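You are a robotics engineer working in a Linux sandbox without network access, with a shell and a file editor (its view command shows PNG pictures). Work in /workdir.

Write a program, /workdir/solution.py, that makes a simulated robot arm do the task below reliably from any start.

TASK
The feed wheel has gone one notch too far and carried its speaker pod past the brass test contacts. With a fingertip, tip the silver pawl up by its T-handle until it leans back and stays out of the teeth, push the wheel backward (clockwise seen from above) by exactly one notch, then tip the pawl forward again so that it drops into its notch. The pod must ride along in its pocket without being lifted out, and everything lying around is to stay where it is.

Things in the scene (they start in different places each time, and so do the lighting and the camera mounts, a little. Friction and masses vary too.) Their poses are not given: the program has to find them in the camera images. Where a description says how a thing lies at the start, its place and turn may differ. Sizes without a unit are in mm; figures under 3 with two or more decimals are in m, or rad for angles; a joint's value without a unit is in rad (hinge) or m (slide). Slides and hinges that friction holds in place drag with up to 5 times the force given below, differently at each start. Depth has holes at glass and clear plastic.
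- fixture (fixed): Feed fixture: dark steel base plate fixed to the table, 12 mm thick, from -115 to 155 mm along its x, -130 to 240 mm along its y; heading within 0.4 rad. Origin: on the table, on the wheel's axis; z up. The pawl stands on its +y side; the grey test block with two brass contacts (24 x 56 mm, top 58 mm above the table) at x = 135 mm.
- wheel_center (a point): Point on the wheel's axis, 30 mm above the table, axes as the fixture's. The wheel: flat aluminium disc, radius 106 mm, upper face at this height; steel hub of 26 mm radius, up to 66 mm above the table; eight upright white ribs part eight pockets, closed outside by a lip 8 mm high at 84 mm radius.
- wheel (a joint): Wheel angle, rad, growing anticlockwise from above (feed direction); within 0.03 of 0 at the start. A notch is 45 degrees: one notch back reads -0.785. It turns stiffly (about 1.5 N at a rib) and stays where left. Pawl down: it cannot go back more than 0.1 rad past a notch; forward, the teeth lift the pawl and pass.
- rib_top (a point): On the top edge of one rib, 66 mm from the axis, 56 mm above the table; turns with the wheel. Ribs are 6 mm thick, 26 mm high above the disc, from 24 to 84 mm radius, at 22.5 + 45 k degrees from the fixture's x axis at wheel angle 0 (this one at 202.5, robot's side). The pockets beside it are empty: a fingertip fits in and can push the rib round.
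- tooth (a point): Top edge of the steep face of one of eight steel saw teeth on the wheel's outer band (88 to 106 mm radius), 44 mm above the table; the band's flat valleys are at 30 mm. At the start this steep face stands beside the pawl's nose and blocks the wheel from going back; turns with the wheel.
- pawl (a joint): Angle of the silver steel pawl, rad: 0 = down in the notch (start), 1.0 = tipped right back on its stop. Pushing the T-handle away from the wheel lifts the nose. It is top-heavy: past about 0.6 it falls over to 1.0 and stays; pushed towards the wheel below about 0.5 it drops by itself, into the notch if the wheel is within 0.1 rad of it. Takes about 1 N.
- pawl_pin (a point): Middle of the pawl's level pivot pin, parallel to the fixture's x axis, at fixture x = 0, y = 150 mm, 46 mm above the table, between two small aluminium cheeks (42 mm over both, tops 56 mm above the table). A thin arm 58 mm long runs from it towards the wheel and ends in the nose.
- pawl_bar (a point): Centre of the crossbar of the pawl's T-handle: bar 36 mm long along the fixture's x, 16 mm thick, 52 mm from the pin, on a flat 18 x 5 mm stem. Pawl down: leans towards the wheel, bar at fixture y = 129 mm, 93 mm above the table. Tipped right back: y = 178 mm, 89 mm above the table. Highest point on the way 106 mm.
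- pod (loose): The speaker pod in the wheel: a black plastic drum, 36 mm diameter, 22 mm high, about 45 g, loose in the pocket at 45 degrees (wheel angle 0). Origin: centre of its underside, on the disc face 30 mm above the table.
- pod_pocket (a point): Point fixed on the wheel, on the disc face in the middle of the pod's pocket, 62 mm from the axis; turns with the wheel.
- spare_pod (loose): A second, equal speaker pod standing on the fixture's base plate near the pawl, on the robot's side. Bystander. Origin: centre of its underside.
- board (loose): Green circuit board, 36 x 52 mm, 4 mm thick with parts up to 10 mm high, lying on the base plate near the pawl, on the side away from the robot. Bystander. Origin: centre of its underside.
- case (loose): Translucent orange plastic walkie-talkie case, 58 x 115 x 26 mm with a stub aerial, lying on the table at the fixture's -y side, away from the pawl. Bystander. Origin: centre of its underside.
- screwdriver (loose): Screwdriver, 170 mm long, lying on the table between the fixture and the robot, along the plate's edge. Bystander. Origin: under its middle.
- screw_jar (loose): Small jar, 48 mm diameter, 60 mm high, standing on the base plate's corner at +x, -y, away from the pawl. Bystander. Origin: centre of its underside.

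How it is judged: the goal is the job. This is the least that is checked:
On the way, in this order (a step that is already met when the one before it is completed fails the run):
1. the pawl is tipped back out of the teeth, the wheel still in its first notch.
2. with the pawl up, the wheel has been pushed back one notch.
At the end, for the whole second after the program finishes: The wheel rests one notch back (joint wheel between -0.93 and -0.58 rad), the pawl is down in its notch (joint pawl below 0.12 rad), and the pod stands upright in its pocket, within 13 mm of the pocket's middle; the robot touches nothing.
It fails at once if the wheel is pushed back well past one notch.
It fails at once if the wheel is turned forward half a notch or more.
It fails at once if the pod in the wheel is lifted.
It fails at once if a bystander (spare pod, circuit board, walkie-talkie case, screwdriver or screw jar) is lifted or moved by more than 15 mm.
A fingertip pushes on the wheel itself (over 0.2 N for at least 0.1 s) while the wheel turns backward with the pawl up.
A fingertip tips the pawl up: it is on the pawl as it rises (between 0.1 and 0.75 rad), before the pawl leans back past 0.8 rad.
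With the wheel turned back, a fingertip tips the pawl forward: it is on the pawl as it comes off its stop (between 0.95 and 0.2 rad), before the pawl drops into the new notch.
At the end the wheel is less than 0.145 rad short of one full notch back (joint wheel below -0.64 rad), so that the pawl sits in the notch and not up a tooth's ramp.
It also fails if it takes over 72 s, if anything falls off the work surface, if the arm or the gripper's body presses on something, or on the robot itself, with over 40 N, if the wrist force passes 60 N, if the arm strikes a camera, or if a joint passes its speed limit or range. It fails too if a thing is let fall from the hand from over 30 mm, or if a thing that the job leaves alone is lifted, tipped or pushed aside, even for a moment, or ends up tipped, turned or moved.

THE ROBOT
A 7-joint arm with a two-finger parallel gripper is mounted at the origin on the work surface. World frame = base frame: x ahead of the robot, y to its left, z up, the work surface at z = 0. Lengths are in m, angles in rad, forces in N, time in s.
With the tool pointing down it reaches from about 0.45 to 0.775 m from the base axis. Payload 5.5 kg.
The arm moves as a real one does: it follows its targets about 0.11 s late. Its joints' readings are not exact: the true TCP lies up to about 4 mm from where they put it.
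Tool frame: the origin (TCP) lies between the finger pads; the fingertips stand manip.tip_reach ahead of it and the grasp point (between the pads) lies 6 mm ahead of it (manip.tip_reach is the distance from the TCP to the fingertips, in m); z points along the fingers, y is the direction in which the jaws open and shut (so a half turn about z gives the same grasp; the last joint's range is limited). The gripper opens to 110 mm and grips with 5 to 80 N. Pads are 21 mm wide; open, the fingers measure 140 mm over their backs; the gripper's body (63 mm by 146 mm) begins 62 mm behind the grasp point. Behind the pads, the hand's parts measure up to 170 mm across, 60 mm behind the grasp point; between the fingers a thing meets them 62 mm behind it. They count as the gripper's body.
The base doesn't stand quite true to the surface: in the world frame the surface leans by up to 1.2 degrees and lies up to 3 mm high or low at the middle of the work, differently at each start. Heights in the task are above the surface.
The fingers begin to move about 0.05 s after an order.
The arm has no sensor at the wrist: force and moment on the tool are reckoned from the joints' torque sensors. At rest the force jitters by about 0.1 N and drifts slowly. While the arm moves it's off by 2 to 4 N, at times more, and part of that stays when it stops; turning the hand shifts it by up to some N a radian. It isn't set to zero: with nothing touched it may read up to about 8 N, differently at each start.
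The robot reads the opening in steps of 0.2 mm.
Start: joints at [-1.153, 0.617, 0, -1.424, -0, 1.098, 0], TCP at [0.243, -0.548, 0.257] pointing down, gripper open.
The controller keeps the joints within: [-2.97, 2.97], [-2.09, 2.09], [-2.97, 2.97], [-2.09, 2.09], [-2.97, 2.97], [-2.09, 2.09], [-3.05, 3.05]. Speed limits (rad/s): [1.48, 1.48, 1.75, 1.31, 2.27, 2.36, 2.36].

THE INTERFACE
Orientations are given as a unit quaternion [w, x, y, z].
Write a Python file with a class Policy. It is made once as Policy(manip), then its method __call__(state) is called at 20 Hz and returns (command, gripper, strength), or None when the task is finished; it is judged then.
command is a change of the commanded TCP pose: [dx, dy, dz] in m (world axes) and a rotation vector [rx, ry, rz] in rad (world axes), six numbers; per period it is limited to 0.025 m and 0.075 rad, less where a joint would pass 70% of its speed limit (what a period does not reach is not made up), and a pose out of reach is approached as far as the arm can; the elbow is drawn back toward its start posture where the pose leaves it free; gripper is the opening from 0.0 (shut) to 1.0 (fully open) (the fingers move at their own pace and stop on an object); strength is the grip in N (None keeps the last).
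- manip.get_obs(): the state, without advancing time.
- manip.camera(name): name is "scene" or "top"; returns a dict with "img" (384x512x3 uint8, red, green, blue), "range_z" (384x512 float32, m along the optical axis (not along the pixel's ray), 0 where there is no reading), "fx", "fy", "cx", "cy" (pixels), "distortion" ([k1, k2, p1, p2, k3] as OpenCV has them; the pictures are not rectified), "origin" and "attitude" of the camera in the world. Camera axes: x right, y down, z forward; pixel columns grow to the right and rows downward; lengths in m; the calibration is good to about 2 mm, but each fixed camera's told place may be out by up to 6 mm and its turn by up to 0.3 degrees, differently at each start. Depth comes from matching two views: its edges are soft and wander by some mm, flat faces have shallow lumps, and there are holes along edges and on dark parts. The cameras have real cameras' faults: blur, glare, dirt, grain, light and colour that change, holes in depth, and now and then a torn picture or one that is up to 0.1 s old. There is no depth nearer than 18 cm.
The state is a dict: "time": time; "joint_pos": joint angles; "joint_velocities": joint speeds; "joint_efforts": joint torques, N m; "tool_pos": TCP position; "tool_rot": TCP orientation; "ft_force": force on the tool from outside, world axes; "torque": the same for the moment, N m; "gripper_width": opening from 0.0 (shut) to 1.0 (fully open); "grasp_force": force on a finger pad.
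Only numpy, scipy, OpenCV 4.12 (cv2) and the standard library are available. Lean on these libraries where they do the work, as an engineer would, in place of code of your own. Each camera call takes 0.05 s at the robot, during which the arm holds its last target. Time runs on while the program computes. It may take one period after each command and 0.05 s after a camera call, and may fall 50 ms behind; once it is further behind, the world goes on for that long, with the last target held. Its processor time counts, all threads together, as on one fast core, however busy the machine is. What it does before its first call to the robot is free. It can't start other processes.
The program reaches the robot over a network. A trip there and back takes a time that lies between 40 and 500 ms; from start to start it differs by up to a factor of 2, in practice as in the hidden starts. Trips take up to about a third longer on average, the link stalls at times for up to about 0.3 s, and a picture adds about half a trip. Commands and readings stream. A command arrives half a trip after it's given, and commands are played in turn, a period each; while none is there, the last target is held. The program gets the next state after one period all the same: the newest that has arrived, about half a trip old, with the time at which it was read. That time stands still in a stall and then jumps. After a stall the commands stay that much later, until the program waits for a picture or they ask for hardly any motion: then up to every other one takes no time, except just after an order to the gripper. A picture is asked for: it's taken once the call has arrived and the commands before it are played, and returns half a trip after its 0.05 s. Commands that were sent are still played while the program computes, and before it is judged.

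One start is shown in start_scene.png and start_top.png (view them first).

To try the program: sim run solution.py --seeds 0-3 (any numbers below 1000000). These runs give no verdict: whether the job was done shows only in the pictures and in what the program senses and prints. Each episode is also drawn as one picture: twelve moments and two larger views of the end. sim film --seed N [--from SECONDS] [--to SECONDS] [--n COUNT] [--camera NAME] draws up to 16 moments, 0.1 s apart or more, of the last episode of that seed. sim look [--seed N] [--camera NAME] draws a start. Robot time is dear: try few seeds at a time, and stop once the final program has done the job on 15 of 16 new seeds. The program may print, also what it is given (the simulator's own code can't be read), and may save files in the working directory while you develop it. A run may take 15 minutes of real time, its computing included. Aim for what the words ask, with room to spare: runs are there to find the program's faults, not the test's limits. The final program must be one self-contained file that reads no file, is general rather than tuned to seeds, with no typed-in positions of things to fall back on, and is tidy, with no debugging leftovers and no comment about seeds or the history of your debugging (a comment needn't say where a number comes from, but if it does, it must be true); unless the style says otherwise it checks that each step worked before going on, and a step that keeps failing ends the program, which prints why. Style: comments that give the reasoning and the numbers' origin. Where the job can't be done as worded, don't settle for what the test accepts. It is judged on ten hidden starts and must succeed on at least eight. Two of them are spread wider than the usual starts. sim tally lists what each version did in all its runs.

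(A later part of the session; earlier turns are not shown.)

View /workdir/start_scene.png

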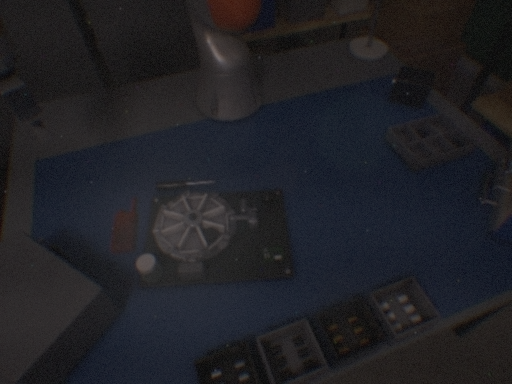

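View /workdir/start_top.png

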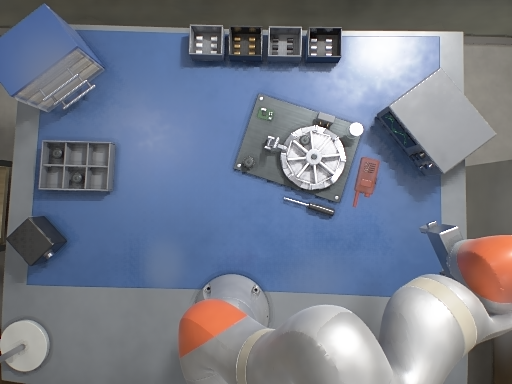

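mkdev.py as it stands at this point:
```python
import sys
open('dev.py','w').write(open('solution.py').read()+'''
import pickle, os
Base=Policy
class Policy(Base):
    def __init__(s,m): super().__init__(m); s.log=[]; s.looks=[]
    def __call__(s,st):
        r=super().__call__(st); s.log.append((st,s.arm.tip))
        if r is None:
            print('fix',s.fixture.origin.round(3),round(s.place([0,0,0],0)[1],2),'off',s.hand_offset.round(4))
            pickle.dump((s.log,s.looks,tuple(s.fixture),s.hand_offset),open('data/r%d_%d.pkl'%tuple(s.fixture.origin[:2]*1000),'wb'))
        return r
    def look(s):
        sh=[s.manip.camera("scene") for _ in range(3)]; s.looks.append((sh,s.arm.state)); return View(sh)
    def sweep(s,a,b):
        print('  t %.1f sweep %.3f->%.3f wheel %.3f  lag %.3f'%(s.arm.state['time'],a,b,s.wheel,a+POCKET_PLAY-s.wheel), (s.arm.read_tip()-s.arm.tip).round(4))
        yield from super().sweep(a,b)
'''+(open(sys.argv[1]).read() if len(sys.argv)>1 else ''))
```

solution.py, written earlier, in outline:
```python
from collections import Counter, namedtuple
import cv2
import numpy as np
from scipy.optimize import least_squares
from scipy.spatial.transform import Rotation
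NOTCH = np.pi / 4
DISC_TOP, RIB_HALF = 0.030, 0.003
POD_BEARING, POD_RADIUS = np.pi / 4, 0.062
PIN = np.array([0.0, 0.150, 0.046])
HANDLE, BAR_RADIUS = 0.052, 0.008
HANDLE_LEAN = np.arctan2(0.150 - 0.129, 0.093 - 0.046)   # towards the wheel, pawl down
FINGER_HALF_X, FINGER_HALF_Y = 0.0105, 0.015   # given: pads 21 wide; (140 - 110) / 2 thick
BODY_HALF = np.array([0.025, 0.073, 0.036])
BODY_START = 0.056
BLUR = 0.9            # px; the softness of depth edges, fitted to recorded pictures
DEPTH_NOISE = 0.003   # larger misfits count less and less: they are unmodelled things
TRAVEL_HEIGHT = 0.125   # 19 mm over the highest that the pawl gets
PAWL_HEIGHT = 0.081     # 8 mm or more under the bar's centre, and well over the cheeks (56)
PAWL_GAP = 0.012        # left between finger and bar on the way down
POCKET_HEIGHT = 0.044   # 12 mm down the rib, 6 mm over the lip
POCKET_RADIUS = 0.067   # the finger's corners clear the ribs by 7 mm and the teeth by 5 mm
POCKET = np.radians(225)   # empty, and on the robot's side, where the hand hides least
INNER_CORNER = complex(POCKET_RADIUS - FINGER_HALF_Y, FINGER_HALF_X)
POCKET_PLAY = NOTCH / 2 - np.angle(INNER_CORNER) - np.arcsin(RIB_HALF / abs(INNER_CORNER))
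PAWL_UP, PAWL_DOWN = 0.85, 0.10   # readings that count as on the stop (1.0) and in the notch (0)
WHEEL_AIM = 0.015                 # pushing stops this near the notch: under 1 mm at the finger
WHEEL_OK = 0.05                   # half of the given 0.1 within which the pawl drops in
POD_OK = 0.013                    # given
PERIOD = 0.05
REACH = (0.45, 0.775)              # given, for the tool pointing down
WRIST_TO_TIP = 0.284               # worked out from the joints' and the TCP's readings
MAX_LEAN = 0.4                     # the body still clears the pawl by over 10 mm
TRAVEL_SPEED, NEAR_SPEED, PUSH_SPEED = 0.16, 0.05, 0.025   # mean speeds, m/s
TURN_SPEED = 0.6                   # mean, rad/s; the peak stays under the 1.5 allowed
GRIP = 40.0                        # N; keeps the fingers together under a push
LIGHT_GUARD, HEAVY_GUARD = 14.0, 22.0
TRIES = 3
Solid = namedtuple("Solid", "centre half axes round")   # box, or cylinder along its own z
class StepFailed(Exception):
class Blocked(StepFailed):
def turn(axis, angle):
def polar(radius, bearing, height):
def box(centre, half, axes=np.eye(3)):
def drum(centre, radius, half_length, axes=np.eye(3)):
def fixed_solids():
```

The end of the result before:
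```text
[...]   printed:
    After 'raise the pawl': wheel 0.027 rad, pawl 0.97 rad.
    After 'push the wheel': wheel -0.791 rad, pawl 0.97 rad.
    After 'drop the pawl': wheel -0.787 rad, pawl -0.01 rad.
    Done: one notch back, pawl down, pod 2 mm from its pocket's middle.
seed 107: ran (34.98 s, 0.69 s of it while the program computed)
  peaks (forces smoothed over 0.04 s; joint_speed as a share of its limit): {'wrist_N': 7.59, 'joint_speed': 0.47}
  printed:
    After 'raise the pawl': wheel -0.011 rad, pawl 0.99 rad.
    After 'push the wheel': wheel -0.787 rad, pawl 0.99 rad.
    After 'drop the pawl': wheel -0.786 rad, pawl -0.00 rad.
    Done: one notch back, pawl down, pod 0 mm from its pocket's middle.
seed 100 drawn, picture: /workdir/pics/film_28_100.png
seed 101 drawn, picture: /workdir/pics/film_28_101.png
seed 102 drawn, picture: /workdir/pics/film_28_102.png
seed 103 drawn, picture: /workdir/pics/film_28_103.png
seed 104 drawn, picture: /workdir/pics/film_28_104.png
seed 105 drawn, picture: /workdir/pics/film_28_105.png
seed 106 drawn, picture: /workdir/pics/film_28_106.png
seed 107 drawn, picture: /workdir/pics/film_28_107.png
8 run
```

```bash
cd /workdir; sim run solution.py --seeds 108-115 | grep -v drawn; sim tally; python3 - <<'E'
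import cv2,glob,numpy as np
ims=[]
for i in range(100,116):
    im=cv2.imread(glob.glob(f'pics/film_*_{i}.png')[0])[820:1080,740:1080]; im=cv2.resize(im,None,fx=1.45,fy=1.45,interpolation=cv2.INTER_CUBIC); cv2.putText(im,str(i),(3,25),0,.8,(0,255,255),2); ims.append(im)
cv2.imwrite('v.png',np.vstack([np.hstack(ims[i:i+4]) for i in range(0,16,4)]))
E
```

View /workdir/v.png

```text
seed 108: ran (36.05 s, 0.76 s of it while the program computed)
  peaks (forces smoothed over 0.04 s; joint_speed as a share of its limit): {'wrist_N': 12.55, 'joint_speed': 0.39}
  printed:
    After 'raise the pawl': wheel -0.021 rad, pawl 0.99 rad.
    After 'push the wheel': wheel -0.788 rad, pawl 0.99 rad.
    After 'drop the pawl': wheel -0.790 rad, pawl -0.00 rad.
    Done: one notch back, pawl down, pod 1 mm from its pocket's middle.
seed 109: ran (36.68 s, 0.79 s of it while the program computed)
  peaks (forces smoothed over 0.04 s; joint_speed as a share of its limit): {'wrist_N': 9.59, 'joint_speed': 0.4}
  printed:
    After 'raise the pawl': wheel 0.009 rad, pawl 0.99 rad.
    After 'push the wheel': wheel -0.791 rad, pawl 0.98 rad.
    After 'drop the pawl': wheel -0.789 rad, pawl 0.01 rad.
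    Done: one notch back, pawl down, pod 0 mm from its pocket's middle.
seed 110: ran (38.88 s, 0.93 s of it while the program computed)
  peaks (forces smoothed over 0.04 s; joint_speed as a share of its limit): {'wrist_N': 9.95, 'joint_speed': 0.3}
  printed:
    After 'raise the pawl': wheel -0.010 rad, pawl 0.98 rad.
    After 'push the wheel': wheel -0.786 rad, pawl 0.98 rad.
    After 'drop the pawl': wheel -0.791 rad, pawl -0.01 rad.
    Done: one notch back, pawl down, pod 1 mm from its pocket's middle.
seed 111: ran (34.5 s, 0.58 s of it while the program computed)
  peaks (forces smoothed over 0.04 s; joint_speed as a share of its limit): {'wrist_N': 12.46, 'joint_speed': 0.44}
  printed:
    After 'raise the pawl': wheel 0.013 rad, pawl 0.97 rad.
    After 'push the wheel': wheel -0.786 rad, pawl 0.97 rad.
    After 'drop the pawl': wheel -0.786 rad, pawl 0.01 rad.
    Done: one notch back, pawl down, pod 2 mm from its pocket's middle.
seed 112: ran (38.78 s, 0.98 s of it while the program computed)
  peaks (forces smoothed over 0.04 s; joint_speed as a share of its limit): {'wrist_N': 6.89, 'joint_speed': 0.42}
  printed:
    After 'raise the pawl': wheel -0.023 rad, pawl 1.00 rad.
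    After 'push the wheel': wheel -0.785 rad, pawl 1.00 rad.
    After 'drop the pawl': wheel -0.785 rad, pawl 0.00 rad.
    Done: one notch back, pawl down, pod 2 mm from its pocket's middle.
seed 113: ran (38.93 s, 0.91 s of it while the program computed)
  peaks (forces smoothed over 0.04 s; joint_speed as a share of its limit): {'wrist_N': 8.36, 'joint_speed': 0.35}
  printed:
    After 'raise the pawl': wheel -0.004 rad, pawl 0.98 rad.
    After 'push the wheel': wheel -0.788 rad, pawl 0.97 rad.
    After 'drop the pawl': wheel -0.786 rad, pawl -0.01 rad.
    Done: one notch back, pawl down, pod 1 mm from its pocket's middle.
seed 114: ran (54.28 s, 0.86 s of it while the program computed)
  peaks (forces smoothed over 0.04 s; joint_speed as a share of its limit): {'wrist_N': 26.02, 'joint_speed': 0.56}
  printed:
    After 'raise the pawl': wheel 0.013 rad, pawl 0.97 rad.
    After 'push the wheel': wheel -0.784 rad, pawl 0.97 rad.
    Trying to drop the pawl, the finger met 38 N.
    After 'drop the pawl': wheel -0.787 rad, pawl 0.98 rad.
    Trying to drop the pawl, the finger met 26 N.
    After 'drop the pawl': wheel -0.788 rad, pawl 0.98 rad.
    Trying to drop the pawl, the finger met 28 N.
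    After 'drop the pawl': wheel -0.785 rad, pawl 0.97 rad.
    Stopped: could not drop the pawl in 3 tries.
seed 115: ran (38.08 s, 0.97 s of it while the program computed)
  peaks (forces smoothed over 0.04 s; joint_speed as a share of its limit): {'wrist_N': 10.99, 'joint_speed': 0.35}
  printed:
    After 'raise the pawl': wheel -0.027 rad, pawl 0.99 rad.
    After 'push the wheel': wheel -0.786 rad, pawl 0.99 rad.
    After 'drop the pawl': wheel -0.786 rad, pawl 0.00 rad.
    Done: one notch back, pawl down, pod 3 mm from its pocket's middle.
8 run
version 1, probe.py: 7 runs, on seeds 0-5,7; peak wrist force 0 N, highest fall 0 mm, largest shift of a thing to be left alone 0 mm
version 2, probe2.py: 1 runs, on seeds 4; peak wrist force 2 N, highest fall 0 mm, largest shift of a thing to be left alone 0 mm
version 3, dev.py: 2 runs, on seeds 3-4; peak wrist force 31 N, highest fall 0 mm, largest shift of a thing to be left alone 0 mm
version 4, dev.py: 3 runs, on seeds 0-2; peak wrist force 10 N, highest fall 0 mm, largest shift of a thing to be left alone 0 mm
version 5, dev.py: 1 runs, on seeds 5; peak wrist force 4 N, highest fall 0 mm, largest shift of a thing to be left alone 0 mm
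version 6, dev.py: 1 runs, on seeds 6; peak wrist force 8 N, highest fall 0 mm, largest shift of a thing to be left alone 0 mm
version 7, dev.py: 1 runs, on seeds 7; peak wrist force 0 N, highest fall 0 mm, largest shift of a thing to be left alone 0 mm
version 8, dev.py: 1 runs, on seeds 7; peak wrist force 4 N, highest fall 0 mm, largest shift of a thing to be left alone 0 mm
version 9, dev.py: 3 runs, on seeds 10,31,43; peak wrist force 9 N, highest fall 0 mm, largest shift of a thing to be left alone 0 mm
version 10, solution.py as it stands: 16 runs, on seeds 100-115; peak wrist force 26 N, highest fall 0 mm, largest shift of a thing to be left alone 0 mm
```

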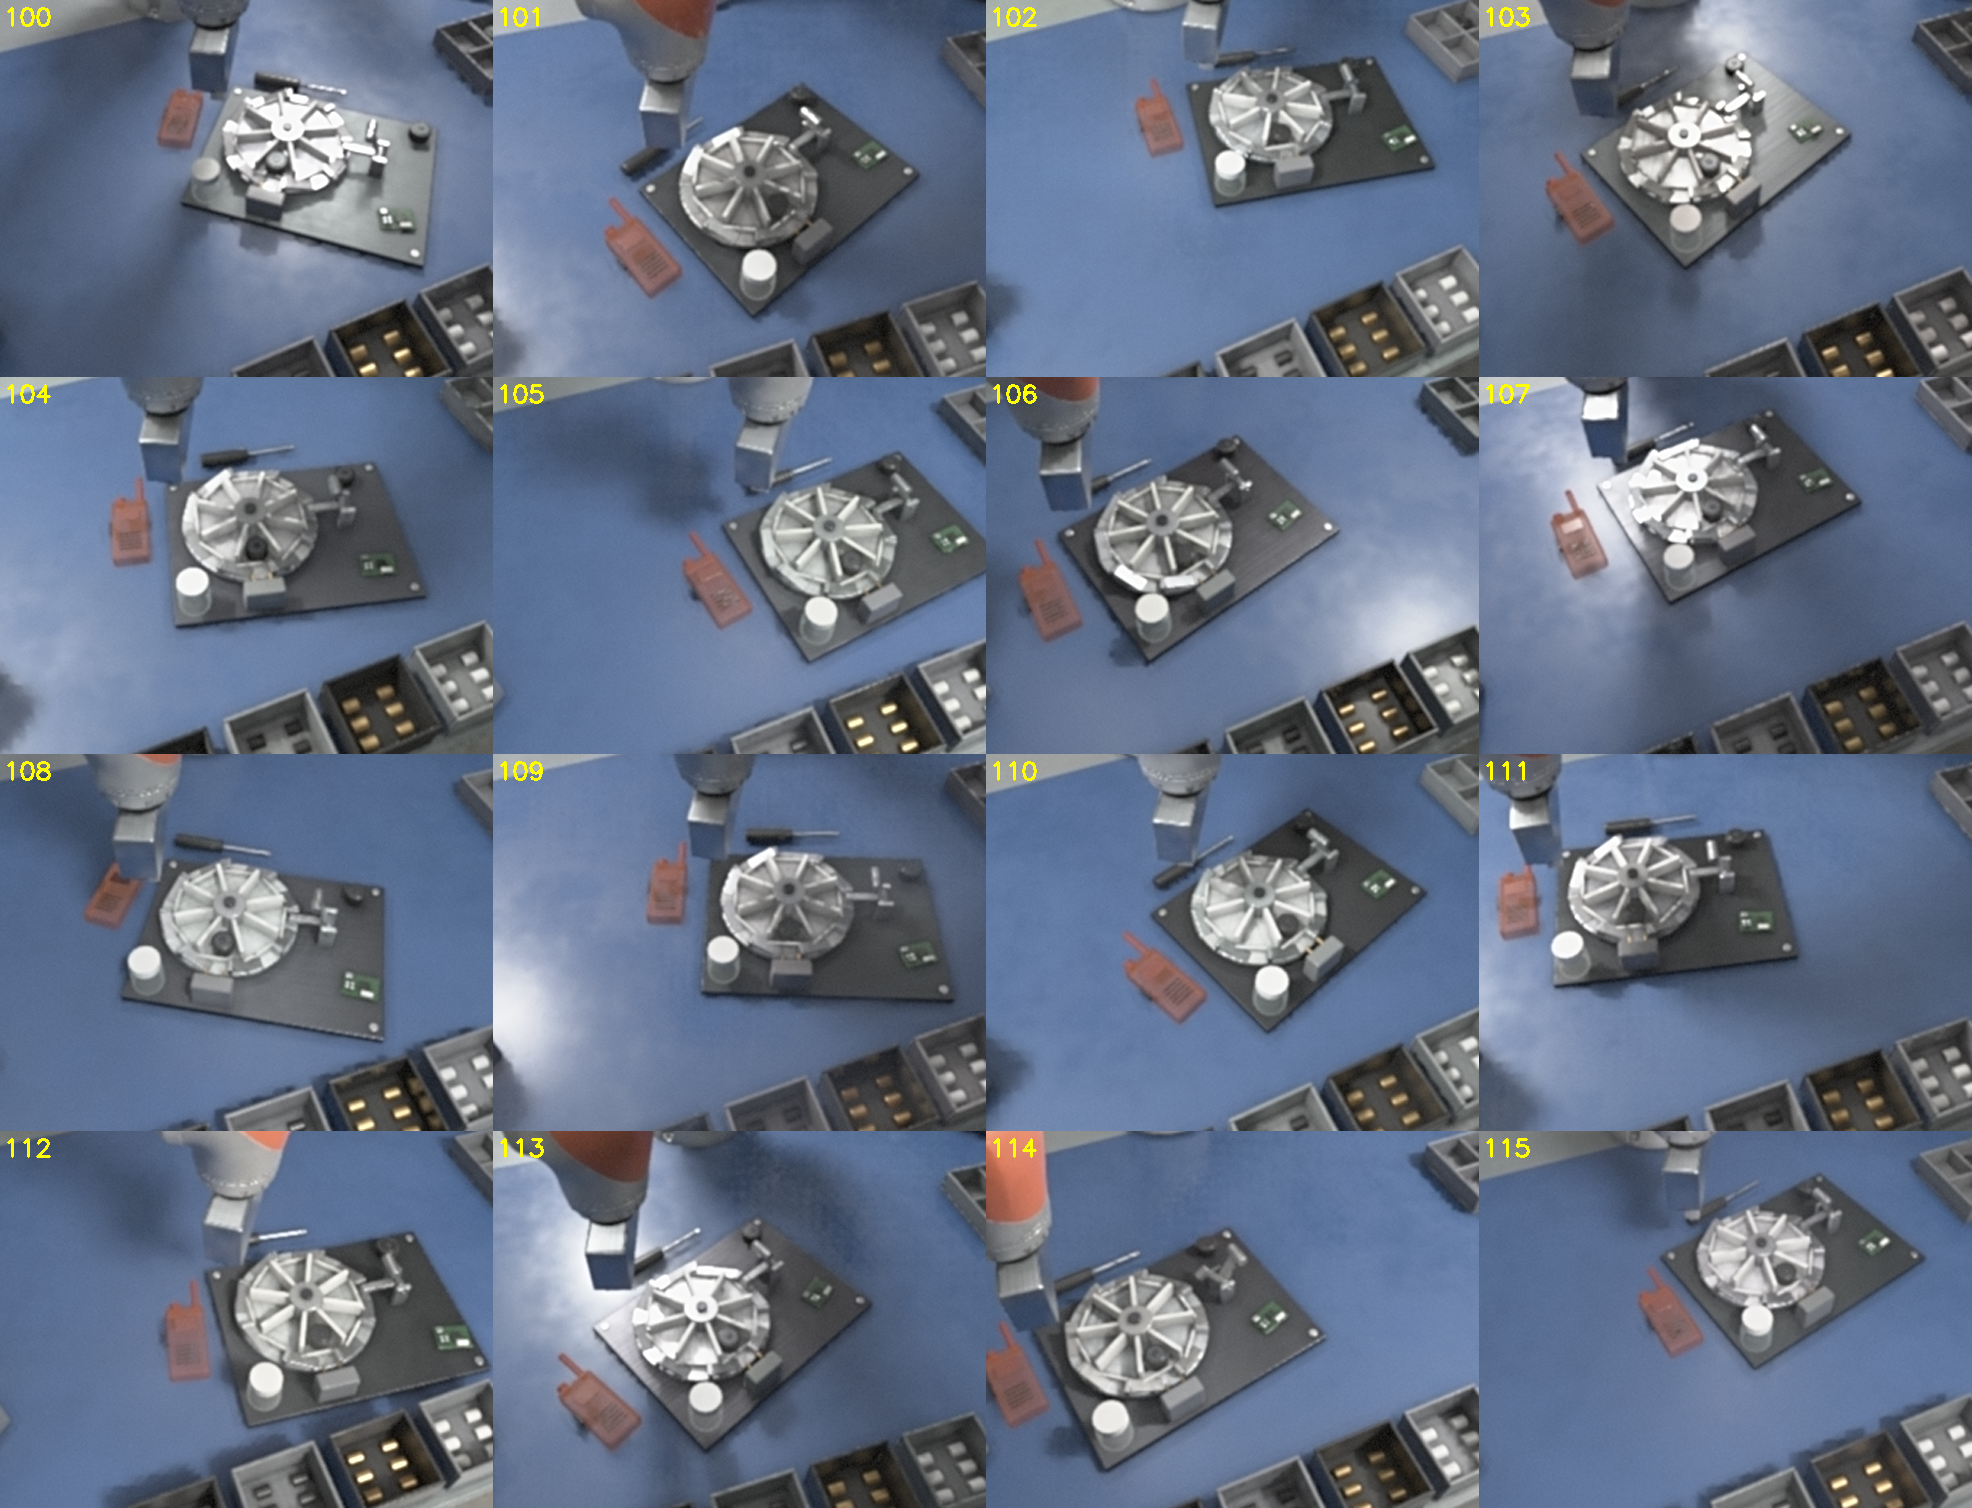

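```bash
cd /workdir; sim film --seed 114 --from 27 --to 33 --n 16; python3 mkdev.py; sim run dev.py --seeds 114; f=$(ls -t data/r*.pkl | head -1); echo $f; python3 - $f <<'E'
import pickle,sys,numpy as np
from solution import *
log,looks,F,off=pickle.load(open(sys.argv[1],'rb')); F=Frame(*F)
for st,tip in log[::2]:
    if 26<st['time']<34:
        T=Rotation.from_quat(st['tool_rot'],scalar_first=True).as_matrix()
        print('%.1f'%st['time'],(F.from_world(st['tool_pos']+T[:,2]*.019+off)*1e3).round(0),(st['ft_force']@F.axes).round(1),st['torque'].round(1),T[:,2].round(2),st['joint_pos'].round(2))
E
```

```text
picture: /workdir/pics/part_1_114.png
seed 114: ran (54.12 s, 0.82 s of it while the program computed)
  peaks (forces smoothed over 0.04 s; joint_speed as a share of its limit): {'wrist_N': 26.07, 'joint_speed': 0.56}
  printed:
    After 'raise the pawl': wheel 0.013 rad, pawl 0.98 rad.
      t 16.5 sweep 0.013->-0.772 wheel 0.013  lag 0.137 [-0.      0.      0.0002]
      t 19.3 sweep -0.772->-0.912 wheel -0.645  lag 0.010 [ 0.0004 -0.0004  0.0002]
      t 20.8 sweep -0.912->-0.844 wheel -0.785  lag 0.010 [ 0.0004 -0.0005  0.0002]
    After 'push the wheel': wheel -0.782 rad, pawl 0.98 rad.
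    Trying to drop the pawl, the finger met 34 N.
    After 'drop the pawl': wheel -0.785 rad, pawl 0.98 rad.
    Trying to drop the pawl, the finger met 28 N.
    After 'drop the pawl': wheel -0.786 rad, pawl 0.97 rad.
    Trying to drop the pawl, the finger met 35 N.
    After 'drop the pawl': wheel -0.783 rad, pawl 0.97 rad.
    Stopped: could not drop the pawl in 3 tries.
    fix [ 0.568 -0.222  0.006] 0.2 off [-0.0017  0.0081  0.0066]
seed 114 drawn, picture: /workdir/pics/film_37_114.png
1 run
data/r568_-221.pkl
26.1 [ -4. 163. 126.] [-0.  -0.6  0.2] [0.2 0.  0. ] [-0.  0. -1.] [-0.14  0.66  0.01 -1.71 -0.01  0.78  1.29]
26.1 [ -3. 169. 126.] [-1.1 -1.2 -0.6] [ 0.4 -0.1 -0. ] [-0.  0. -1.] [-0.13  0.66  0.01 -1.71 -0.01  0.77  1.3 ]
26.1 [ -3. 169. 126.] [-1.1 -1.2 -0.6] [ 0.4 -0.1 -0. ] [-0.  0. -1.] [-0.13  0.66  0.01 -1.71 -0.01  0.77  1.3 ]
26.4 [ -1. 194. 126.] [-0.4 -1.4  1.4] [0.1 0.  0. ] [-0.  0. -1.] [-0.09  0.65  0.02 -1.73 -0.02  0.77  1.33]
26.5 [ -1. 196. 126.] [ 0.2 -2.5  2. ] [-0.2  0.1  0.1] [ 0. -0. -1.] [-0.08  0.65  0.02 -1.73 -0.02  0.77  1.33]
26.6 [ -0. 202. 126.] [-0.5 -0.4  1.4] [ 0. -0. -0.] [-0. -0. -1.] [-0.07  0.65  0.02 -1.73 -0.02  0.76  1.34]
26.7 [  0. 207. 126.] [-0.1  1.1  1.8] [-0.2 -0.  -0. ] [-0.  0. -1.] [-0.06  0.65  0.02 -1.73 -0.02  0.76  1.34]
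26.8 [  0. 208. 126.] [ 0.2 -0.4  1.3] [-0.   0.1  0.1] [-0.  0. -1.] [-0.06  0.65  0.02 -1.73 -0.02  0.76  1.34]
26.9 [  0. 208. 126.] [ 0.3 -0.6  1.4] [-0.1  0.1  0.1] [-0. -0. -1.] [-0.06  0.65  0.02 -1.73 -0.02  0.76  1.34]
27.0 [  0. 208. 126.] [ 0.2 -0.6  1.4] [-0.1  0.1  0.1] [-0. -0. -1.] [-0.06  0.65  0.02 -1.73 -0.02  0.76  1.34]
27.1 [  0. 208. 125.] [ 0.6 -0.4  1.8] [-0.1  0.1  0.1] [ 0. -0. -1.] [-0.06  0.65  0.02 -1.73 -0.02  0.76  1.34]
27.2 [  0. 208. 124.] [1.5 0.2 1.9] [-0.2  0.2  0.2] [ 0. -0. -1.] [-0.06  0.65  0.02 -1.73 -0.01  0.76  1.34]
27.3 [  0. 208. 119.] [ 2.4 -0.2  2.6] [-0.3  0.4  0.3] [ 0. -0. -1.] [-0.06  0.66  0.02 -1.73 -0.01  0.75  1.34]
27.4 [  0. 208. 113.] [0.4 0.5 0.8] [-0.1  0.   0. ] [ 0. -0. -1.] [-0.06  0.67  0.02 -1.74 -0.01  0.74  1.34]
27.5 [  0. 208. 106.] [ 0.7 -1.2  1.6] [-0.   0.2  0.1] [ 0. -0. -1.] [-0.06  0.68  0.01 -1.74 -0.01  0.72  1.34]
27.6 [  0. 208.  98.] [-0.6 -0.4  1.9] [-0.2 -0.  -0.1] [-0. -0. -1.] [-0.06  0.69  0.01 -1.74 -0.01  0.71  1.34]
27.7 [  0. 208.  91.] [ 1.2 -0.   1.2] [-0.2  0.2  0.1] [-0. -0. -1.] [-0.06  0.71  0.01 -1.74 -0.01  0.7   1.34]
27.8 [  0. 208.  86.] [ 1.3 -0.6  1.1] [-0.2  0.2  0.2] [-0.  0. -1.] [-0.06  0.72  0.01 -1.74 -0.01  0.69  1.34]
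27.9 [  0. 208.  82.] [ 2.1 -0.2  0.8] [-0.2  0.3  0.2] [-0.  0. -1.] [-0.05  0.72  0.01 -1.74 -0.01  0.68  1.34]
28.0 [  0. 208.  82.] [ 1.9 -0.   1. ] [-0.2  0.3  0.2] [-0. -0. -1.] [-0.05  0.73  0.01 -1.74 -0.01  0.68  1.34]
28.1 [  0. 208.  82.] [ 1.5 -0.1  1.2] [-0.2  0.2  0.2] [-0. -0. -1.] [-0.05  0.73  0.01 -1.74 -0.01  0.68  1.34]
28.2 [  0. 208.  82.] [ 1.3 -0.3  1. ] [-0.1  0.2  0.2] [-0.  0. -1.] [-0.05  0.73  0.01 -1.74 -0.01  0.68  1.34]
28.3 [  0. 208.  82.] [0.6 0.3 0.6] [-0.1  0.1  0.1] [-0.  0. -1.] [-0.06  0.73  0.01 -1.74 -0.01  0.68  1.33]
28.4 [  0. 206.  82.] [ 0.6 -0.1  0.5] [-0.   0.1  0.1] [ 0.  0. -1.] [-0.06  0.73  0.01 -1.74 -0.01  0.68  1.33]
28.5 [  0. 204.  82.] [1.5 0.7 0.6] [-0.2  0.2  0.1] [ 0. -0. -1.] [-0.06  0.73  0.01 -1.73 -0.01  0.68  1.33]
28.6 [  0. 201.  82.] [0.7 0.8 1.2] [-0.3  0.1  0.1] [ 0.  0. -1.] [-0.07  0.73  0.01 -1.73 -0.01  0.68  1.32]
28.7 [  0. 199.  82.] [1.  0.5 0.5] [-0.1  0.1  0.1] [ 0. -0. -1.] [-0.07  0.73  0.01 -1.73 -0.01  0.68  1.32]
28.8 [  0. 196.  82.] [-3.8 21.9 26.4] [3.6 1.5 0. ] [-0.  0. -1.] [-0.08  0.73  0.01 -1.73 -0.01  0.68  1.31]
28.9 [  1. 192.  82.] [1.  2.  3.4] [0.2 0.2 0.1] [ 0.  0. -1.] [-0.08  0.73  0.01 -1.72 -0.01  0.68  1.31]
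29.0 [  0. 189.  82.] [-0.3  1.3  2.7] [-0.4 -0.1 -0.1] [ 0. -0. -1.] [-0.09  0.73  0.01 -1.72 -0.01  0.69  1.3 ]
29.1 [  0. 190.  82.] [0.1 0.8 2.3] [-0.5  0.  -0. ] [ 0. -0. -1.] [-0.09  0.73  0.01 -1.72 -0.01  0.69  1.3 ]
29.2 [  0. 192.  82.] [0.3 0.9 2.2] [-0.4  0.1 -0. ] [ 0. -0. -1.] [-0.08  0.73  0.01 -1.72 -0.01  0.68  1.31]
29.3 [  0. 195.  82.] [-0.4 -0.4  1.7] [-0.  0. -0.] [-0.  0. -1.] [-0.08  0.73  0.01 -1.73 -0.01  0.68  1.31]
29.4 [  0. 196.  82.] [-0.4 -0.7  1.9] [-0.  0. -0.] [-0.  0. -1.] [-0.07  0.73  0.01 -1.73 -0.01  0.68  1.31]
29.5 [  0. 196.  82.] [-0.3 -1.   1.5] [0. 0. 0.] [-0.  0. -1.] [-0.07  0.73  0.01 -1.73 -0.01  0.68  1.31]
29.6 [  0. 196.  83.] [ 1.  -0.9 -0.3] [-0.   0.2  0.2] [-0.  0. -1.] [-0.07  0.73  0.01 -1.73 -0.01  0.68  1.31]
29.7 [  0. 196.  90.] [-1.1  0.5 -1.9] [ 0.  -0.1 -0.1] [-0.  0. -1.] [-0.07  0.72  0.01 -1.73 -0.01  0.7   1.31]
29.8 [  1. 196. 103.] [-0.1  0.3 -1.3] [ 0.1 -0.1 -0. ] [-0.  0. -1.] [-0.07  0.69  0.01 -1.73 -0.01  0.73  1.31]
29.9 [  1. 196. 117.] [-0.3 -1.2  0.8] [ 0.3 -0.1  0. ] [ 0. -0. -1.] [-0.07  0.67  0.01 -1.72 -0.01  0.75  1.31]
29.9 [  1. 196. 123.] [ 1.3 -0.5  1.7] [0.1 0.2 0.2] [ 0. -0. -1.] [-0.07  0.66  0.01 -1.72 -0.01  0.76  1.31]
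29.9 [  1. 196. 123.] [ 1.3 -0.5  1.7] [0.1 0.2 0.2] [ 0. -0. -1.] [-0.07  0.66  0.01 -1.72 -0.01  0.76  1.31]
30.2 [  1. 196. 126.] [0.7 0.  0.4] [-0.1  0.1  0.1] [ 0. -0. -1.] [-0.07  0.65  0.01 -1.72 -0.01  0.77  1.31]
30.3 [  1. 196. 126.] [0.7 0.2 0.4] [-0.   0.1  0.1] [ 0. -0. -1.] [-0.07  0.65  0.01 -1.72 -0.01  0.77  1.31]
30.4 [  1. 194. 126.] [0.7 1.2 1.3] [-0.   0.1  0.1] [-0.  0. -1.] [-0.08  0.65  0.01 -1.72 -0.01  0.77  1.3 ]
30.5 [  1. 188. 126.] [1.  2.7 0.1] [-0.1  0.1  0.1] [-0.  0. -1.] [-0.09  0.65  0.01 -1.71 -0.01  0.77  1.28]
30.6 [  1. 175. 126.] [1.4 1.9 2.4] [-0.4  0.2  0.1] [-0.  0. -1.] [-0.12  0.66  0.02 -1.7  -0.02  0.78  1.23]
30.7 [  1. 157. 126.] [0.6 1.  1.6] [-0.2  0.1  0.1] [-0.  0. -1.] [-0.16  0.67  0.03 -1.68 -0.02  0.79  1.16]
30.8 [  1. 136. 126.] [ 0.7  0.9 -0.7] [0.1 0.1 0.1] [-0.  0. -1.] [-0.2   0.68  0.04 -1.66 -0.03  0.8   1.07]
30.9 [  1. 113. 126.] [-0.4  1.2  0.4] [-0.2 -0.1 -0.1] [-0.  0. -1.] [-0.25  0.7   0.05 -1.63 -0.04  0.81  0.98]
31.0 [  1.  89. 126.] [ 0.6 -0.6  1.7] [-0.2  0.1  0.1] [-0. -0. -1.] [-0.29  0.71  0.06 -1.6  -0.06  0.83  0.89]
31.1 [  1.  65. 126.] [-0.3 -0.7  0.1] [ 0.  -0.1 -0. ] [-0. -0. -1.] [-0.34  0.73  0.07 -1.56 -0.07  0.85  0.8 ]
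31.2 [  1.  42. 126.] [-0.4  1.7  0.4] [-0.5 -0.2 -0. ] [ 0. -0. -1.] [-0.38  0.75  0.09 -1.52 -0.08  0.87  0.71]
31.3 [  1.  25. 126.] [1.2 2.  1.3] [-0.7  0.   0.2] [ 0. -0. -1.] [-0.41  0.77  0.09 -1.49 -0.08  0.88  0.64]
31.4 [  0.  11. 126.] [ 0.2 -0.7  0.9] [-0.3 -0.1  0. ] [ 0. -0. -1.] [-0.43  0.78  0.1  -1.47 -0.09  0.9   0.59]
31.5 [  0.   3. 126.] [ 0.8 -0.4  0.3] [-0.3  0.   0.1] [ 0. -0. -1.] [-0.44  0.79  0.1  -1.45 -0.09  0.9   0.56]
31.6 [  0.   1. 126.] [0.5 1.3 0.9] [-0.4 -0.   0.1] [ 0. -0. -1.] [-0.44  0.79  0.1  -1.45 -0.09  0.91  0.55]
32.2 [  0.   0. 126.] [1.2 1.8 1.4] [-0.4  0.1  0.2] [ 0. -0. -1.] [-0.44  0.79  0.09 -1.45 -0.08  0.91  0.54]
32.3 [  0.   0. 126.] [1.  2.1 1.7] [-0.5  0.   0.1] [-0.  0. -1.] [-0.44  0.79  0.09 -1.45 -0.08  0.91  0.54]
32.4 [ -0.  -1. 126.] [1.5 3.  1.4] [-0.5  0.   0.2] [ 0.  0. -1.] [-0.44  0.79  0.08 -1.44 -0.07  0.91  0.55]
32.5 [ -2.  -6. 126.] [2.  3.1 1.3] [-0.5  0.1  0.3] [ 0.  0. -1.] [-0.44  0.79  0.07 -1.44 -0.06  0.91  0.57]
32.6 [ -3. -12. 125.] [-0.5  1.8 -0.9] [-0.  -0.1 -0.1] [-0.  0. -1.] [-0.44  0.8   0.06 -1.43 -0.05  0.91  0.6 ]
32.7 [ -6. -22. 125.] [1. 3. 1.] [-0.5  0.   0.1] [-0.  0. -1.] [-0.44  0.8   0.04 -1.42 -0.03  0.92  0.64]
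32.8 [ -9. -33. 125.] [2.5 1.1 1.2] [-0.3  0.3  0.3] [-0.  0. -1.] [-0.45  0.81  0.02 -1.4  -0.02  0.93  0.69]
32.9 [-13. -44. 125.] [1.5 0.7 0.7] [-0.2  0.2  0.2] [-0.  0. -1.] [-0.45  0.82 -0.   -1.39  0.    0.93  0.75]
33.0 [-16. -56. 125.] [-0.6  0.7  1.7] [-0.3 -0.1 -0.1] [-0.  0. -1.] [-0.46  0.83 -0.02 -1.37  0.02  0.94  0.8 ]
33.1 [-20. -68. 125.] [0.8 1.1 1.2] [-0.4  0.1  0. ] [-0.  0. -1.] [-0.46  0.84 -0.04 -1.35  0.04  0.95  0.86]
33.2 [-23. -79. 124.] [0.2 1.2 1. ] [-0.3  0.  -0. ] [-0. -0. -1.] [-0.47  0.85 -0.06 -1.34  0.05  0.96  0.91]
33.3 [-26. -90. 124.] [-0.1  0.6  0.8] [-0.3 -0.  -0.1] [-0. -0. -1.] [-0.48  0.86 -0.08 -1.32  0.07  0.97  0.97]
33.4 [-28. -97. 124.] [-0.2  0.8  1.5] [-0.4  0.  -0.1] [-0. -0. -1.] [-0.48  0.86 -0.08 -1.31  0.08  0.97  1.01]
33.5 [ -30. -103.  124.] [-0.3  0.4  0.8] [-0.3 -0.  -0.1] [-0. -0. -1.] [-0.49  0.87 -0.09 -1.3   0.08  0.98  1.04]
33.6 [ -31. -105.  124.] [0.1 0.7 0.9] [-0.3  0.  -0.1] [-0. -0. -1.] [-0.49  0.87 -0.09 -1.29  0.08  0.98  1.06]
```

View /workdir/pics/part_1_114.png

```bash
cd /workdir; python3 - <<'E'
import pickle,glob,numpy as np
from solution import *
for f in sorted(glob.glob('data/r*.pkl')):
    log,looks,F,off=pickle.load(open(f,'rb')); F=Frame(*F); rows=[]
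    for st,tip in log:
        T=Rotation.from_quat(st['tool_rot'],scalar_first=True).as_matrix()
        rows.append([st['time'],*(F.from_world(st['tool_pos']+T[:,2]*.019+off)*1e3),*(st['ft_force']@F.axes)])
    r=np.array(rows); print(f)
    m=(r[:,3]<84)&(r[:,2]>90)
    for name,k in(('up',m&(r[:,0]<np.median(r[m,0])-2)&(r[:,2]<152)),('down',m&(r[:,2]>158))):
        q=r[k]
        if not len(q): continue
        d=q[:,4:]-np.median(q[:,4:],0); i=np.argsort(-np.linalg.norm(d,axis=1))[:3]
        print('  ',name,[(q[j,2].round(1).item(),d[j].round(0).tolist()) for j in i])
E
```

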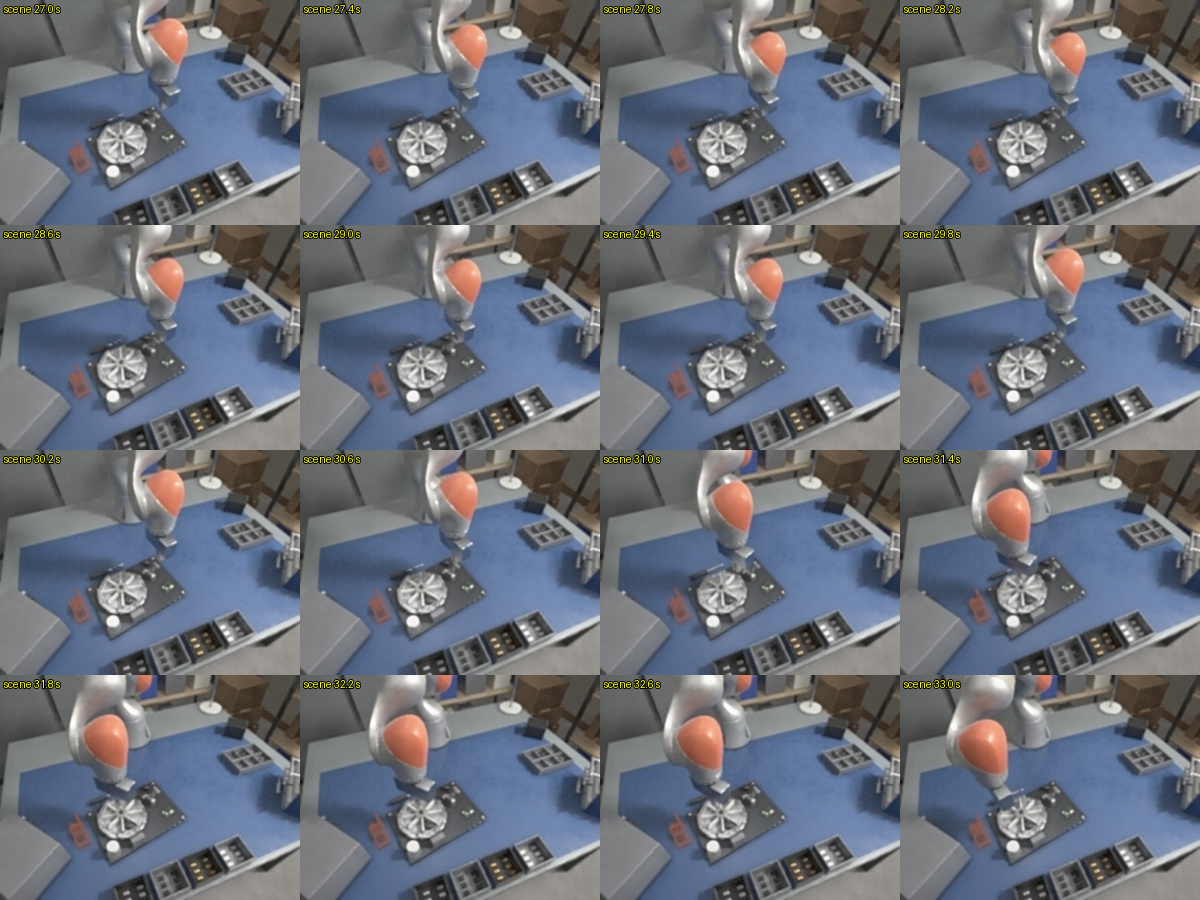

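```text
data/r459_-139.pkl
   up [(99.7, [-1.0, -0.0, -0.0]), (98.8, [-0.0, 0.0, -1.0]), (98.8, [-0.0, -1.0, -1.0])]
   down [(159.7, [-0.0, -1.0, -2.0]), (194.5, [0.0, 2.0, 2.0]), (196.4, [1.0, 2.0, 2.0])]
data/r488_4.pkl
   up [(124.9, [-0.0, 2.0, -3.0]), (113.6, [-0.0, -3.0, -0.0]), (124.9, [0.0, 1.0, -2.0])]
   down [(193.7, [-1.0, 2.0, 2.0]), (159.6, [-1.0, 0.0, -3.0]), (209.7, [1.0, -2.0, 2.0])]
data/r503_-177.pkl
   up [(101.1, [-1.0, -0.0, 1.0]), (100.5, [-1.0, -0.0, 1.0]), (99.5, [0.0, -1.0, 1.0])]
   down [(159.6, [1.0, 0.0, -4.0]), (188.4, [-1.0, 1.0, 3.0]), (192.1, [0.0, 2.0, 2.0])]
data/r535_85.pkl
   up [(98.8, [-0.0, -1.0, -1.0]), (98.8, [-1.0, -0.0, -0.0]), (99.7, [1.0, -0.0, -1.0])]
   down [(197.6, [-1.0, 4.0, 4.0]), (196.4, [-1.0, 2.0, 4.0]), (194.4, [-1.0, 2.0, 3.0])]
data/r539_-240.pkl
   up [(101.8, [-1.0, -1.0, 0.0]), (100.5, [-1.0, -1.0, 0.0]), (101.2, [0.0, -1.0, 0.0])]
   down [(196.2, [-0.0, 4.0, 4.0]), (194.7, [1.0, 3.0, 3.0]), (159.7, [-0.0, -0.0, -3.0])]
data/r547_18.pkl
   up [(98.4, [0.0, 2.0, -1.0]), (98.4, [-1.0, 1.0, -0.0]), (99.5, [1.0, -0.0, 0.0])]
   down [(195.8, [-1.0, 4.0, 3.0]), (196.6, [-1.0, 3.0, 4.0]), (194.6, [-0.0, 4.0, 2.0])]
data/r568_-221.pkl
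   up [(151.2, [1.0, 1.0, -3.0]), (112.0, [-2.0, -1.0, 1.0]), (121.1, [-1.0, -2.0, 1.0])]
   down [(196.1, [-5.0, 22.0, 26.0]), (196.1, [-4.0, 22.0, 25.0]), (196.2, [-4.0, 20.0, 20.0])]
data/r572_-6.pkl
   up [(110.7, [-1.0, -4.0, 1.0]), (151.0, [-1.0, 0.0, -4.0]), (111.6, [-1.0, -4.0, 0.0])]
   down [(195.9, [-1.0, 4.0, 3.0]), (159.9, [-0.0, -1.0, -3.0]), (194.2, [0.0, 3.0, 1.0])]
data/r572_8.pkl
   up [(99.2, [-1.0, -1.0, -0.0]), (98.4, [-0.0, -1.0, -1.0]), (98.8, [-0.0, -1.0, 0.0])]
   down [(197.6, [1.0, 4.0, 3.0]), (196.2, [1.0, 3.0, 2.0]), (194.1, [0.0, 3.0, 1.0])]
data/r578_-111.pkl
   up [(113.2, [-0.0, -2.0, 2.0]), (133.6, [-2.0, 2.0, 1.0]), (109.7, [-0.0, -2.0, 1.0])]
   down [(195.9, [0.0, 5.0, 2.0]), (193.4, [-1.0, 3.0, 2.0]), (193.4, [-1.0, 3.0, 2.0])]
data/r590_0.pkl
   up [(151.1, [2.0, 0.0, -3.0]), (116.8, [1.0, -2.0, -0.0]), (118.3, [1.0, -3.0, -0.0])]
   down [(160.1, [1.0, 0.0, -4.0]), (196.6, [-1.0, 3.0, 2.0]), (195.1, [-0.0, 2.0, 2.0])]
data/r596_106.pkl
   up [(97.7, [-1.0, 1.0, -2.0]), (97.7, [-1.0, 1.0, -1.0]), (97.7, [-0.0, 0.0, -1.0])]
   down [(195.2, [-1.0, 1.0, 3.0]), (171.3, [2.0, 1.0, -2.0]), (159.9, [0.0, -0.0, -3.0])]
```

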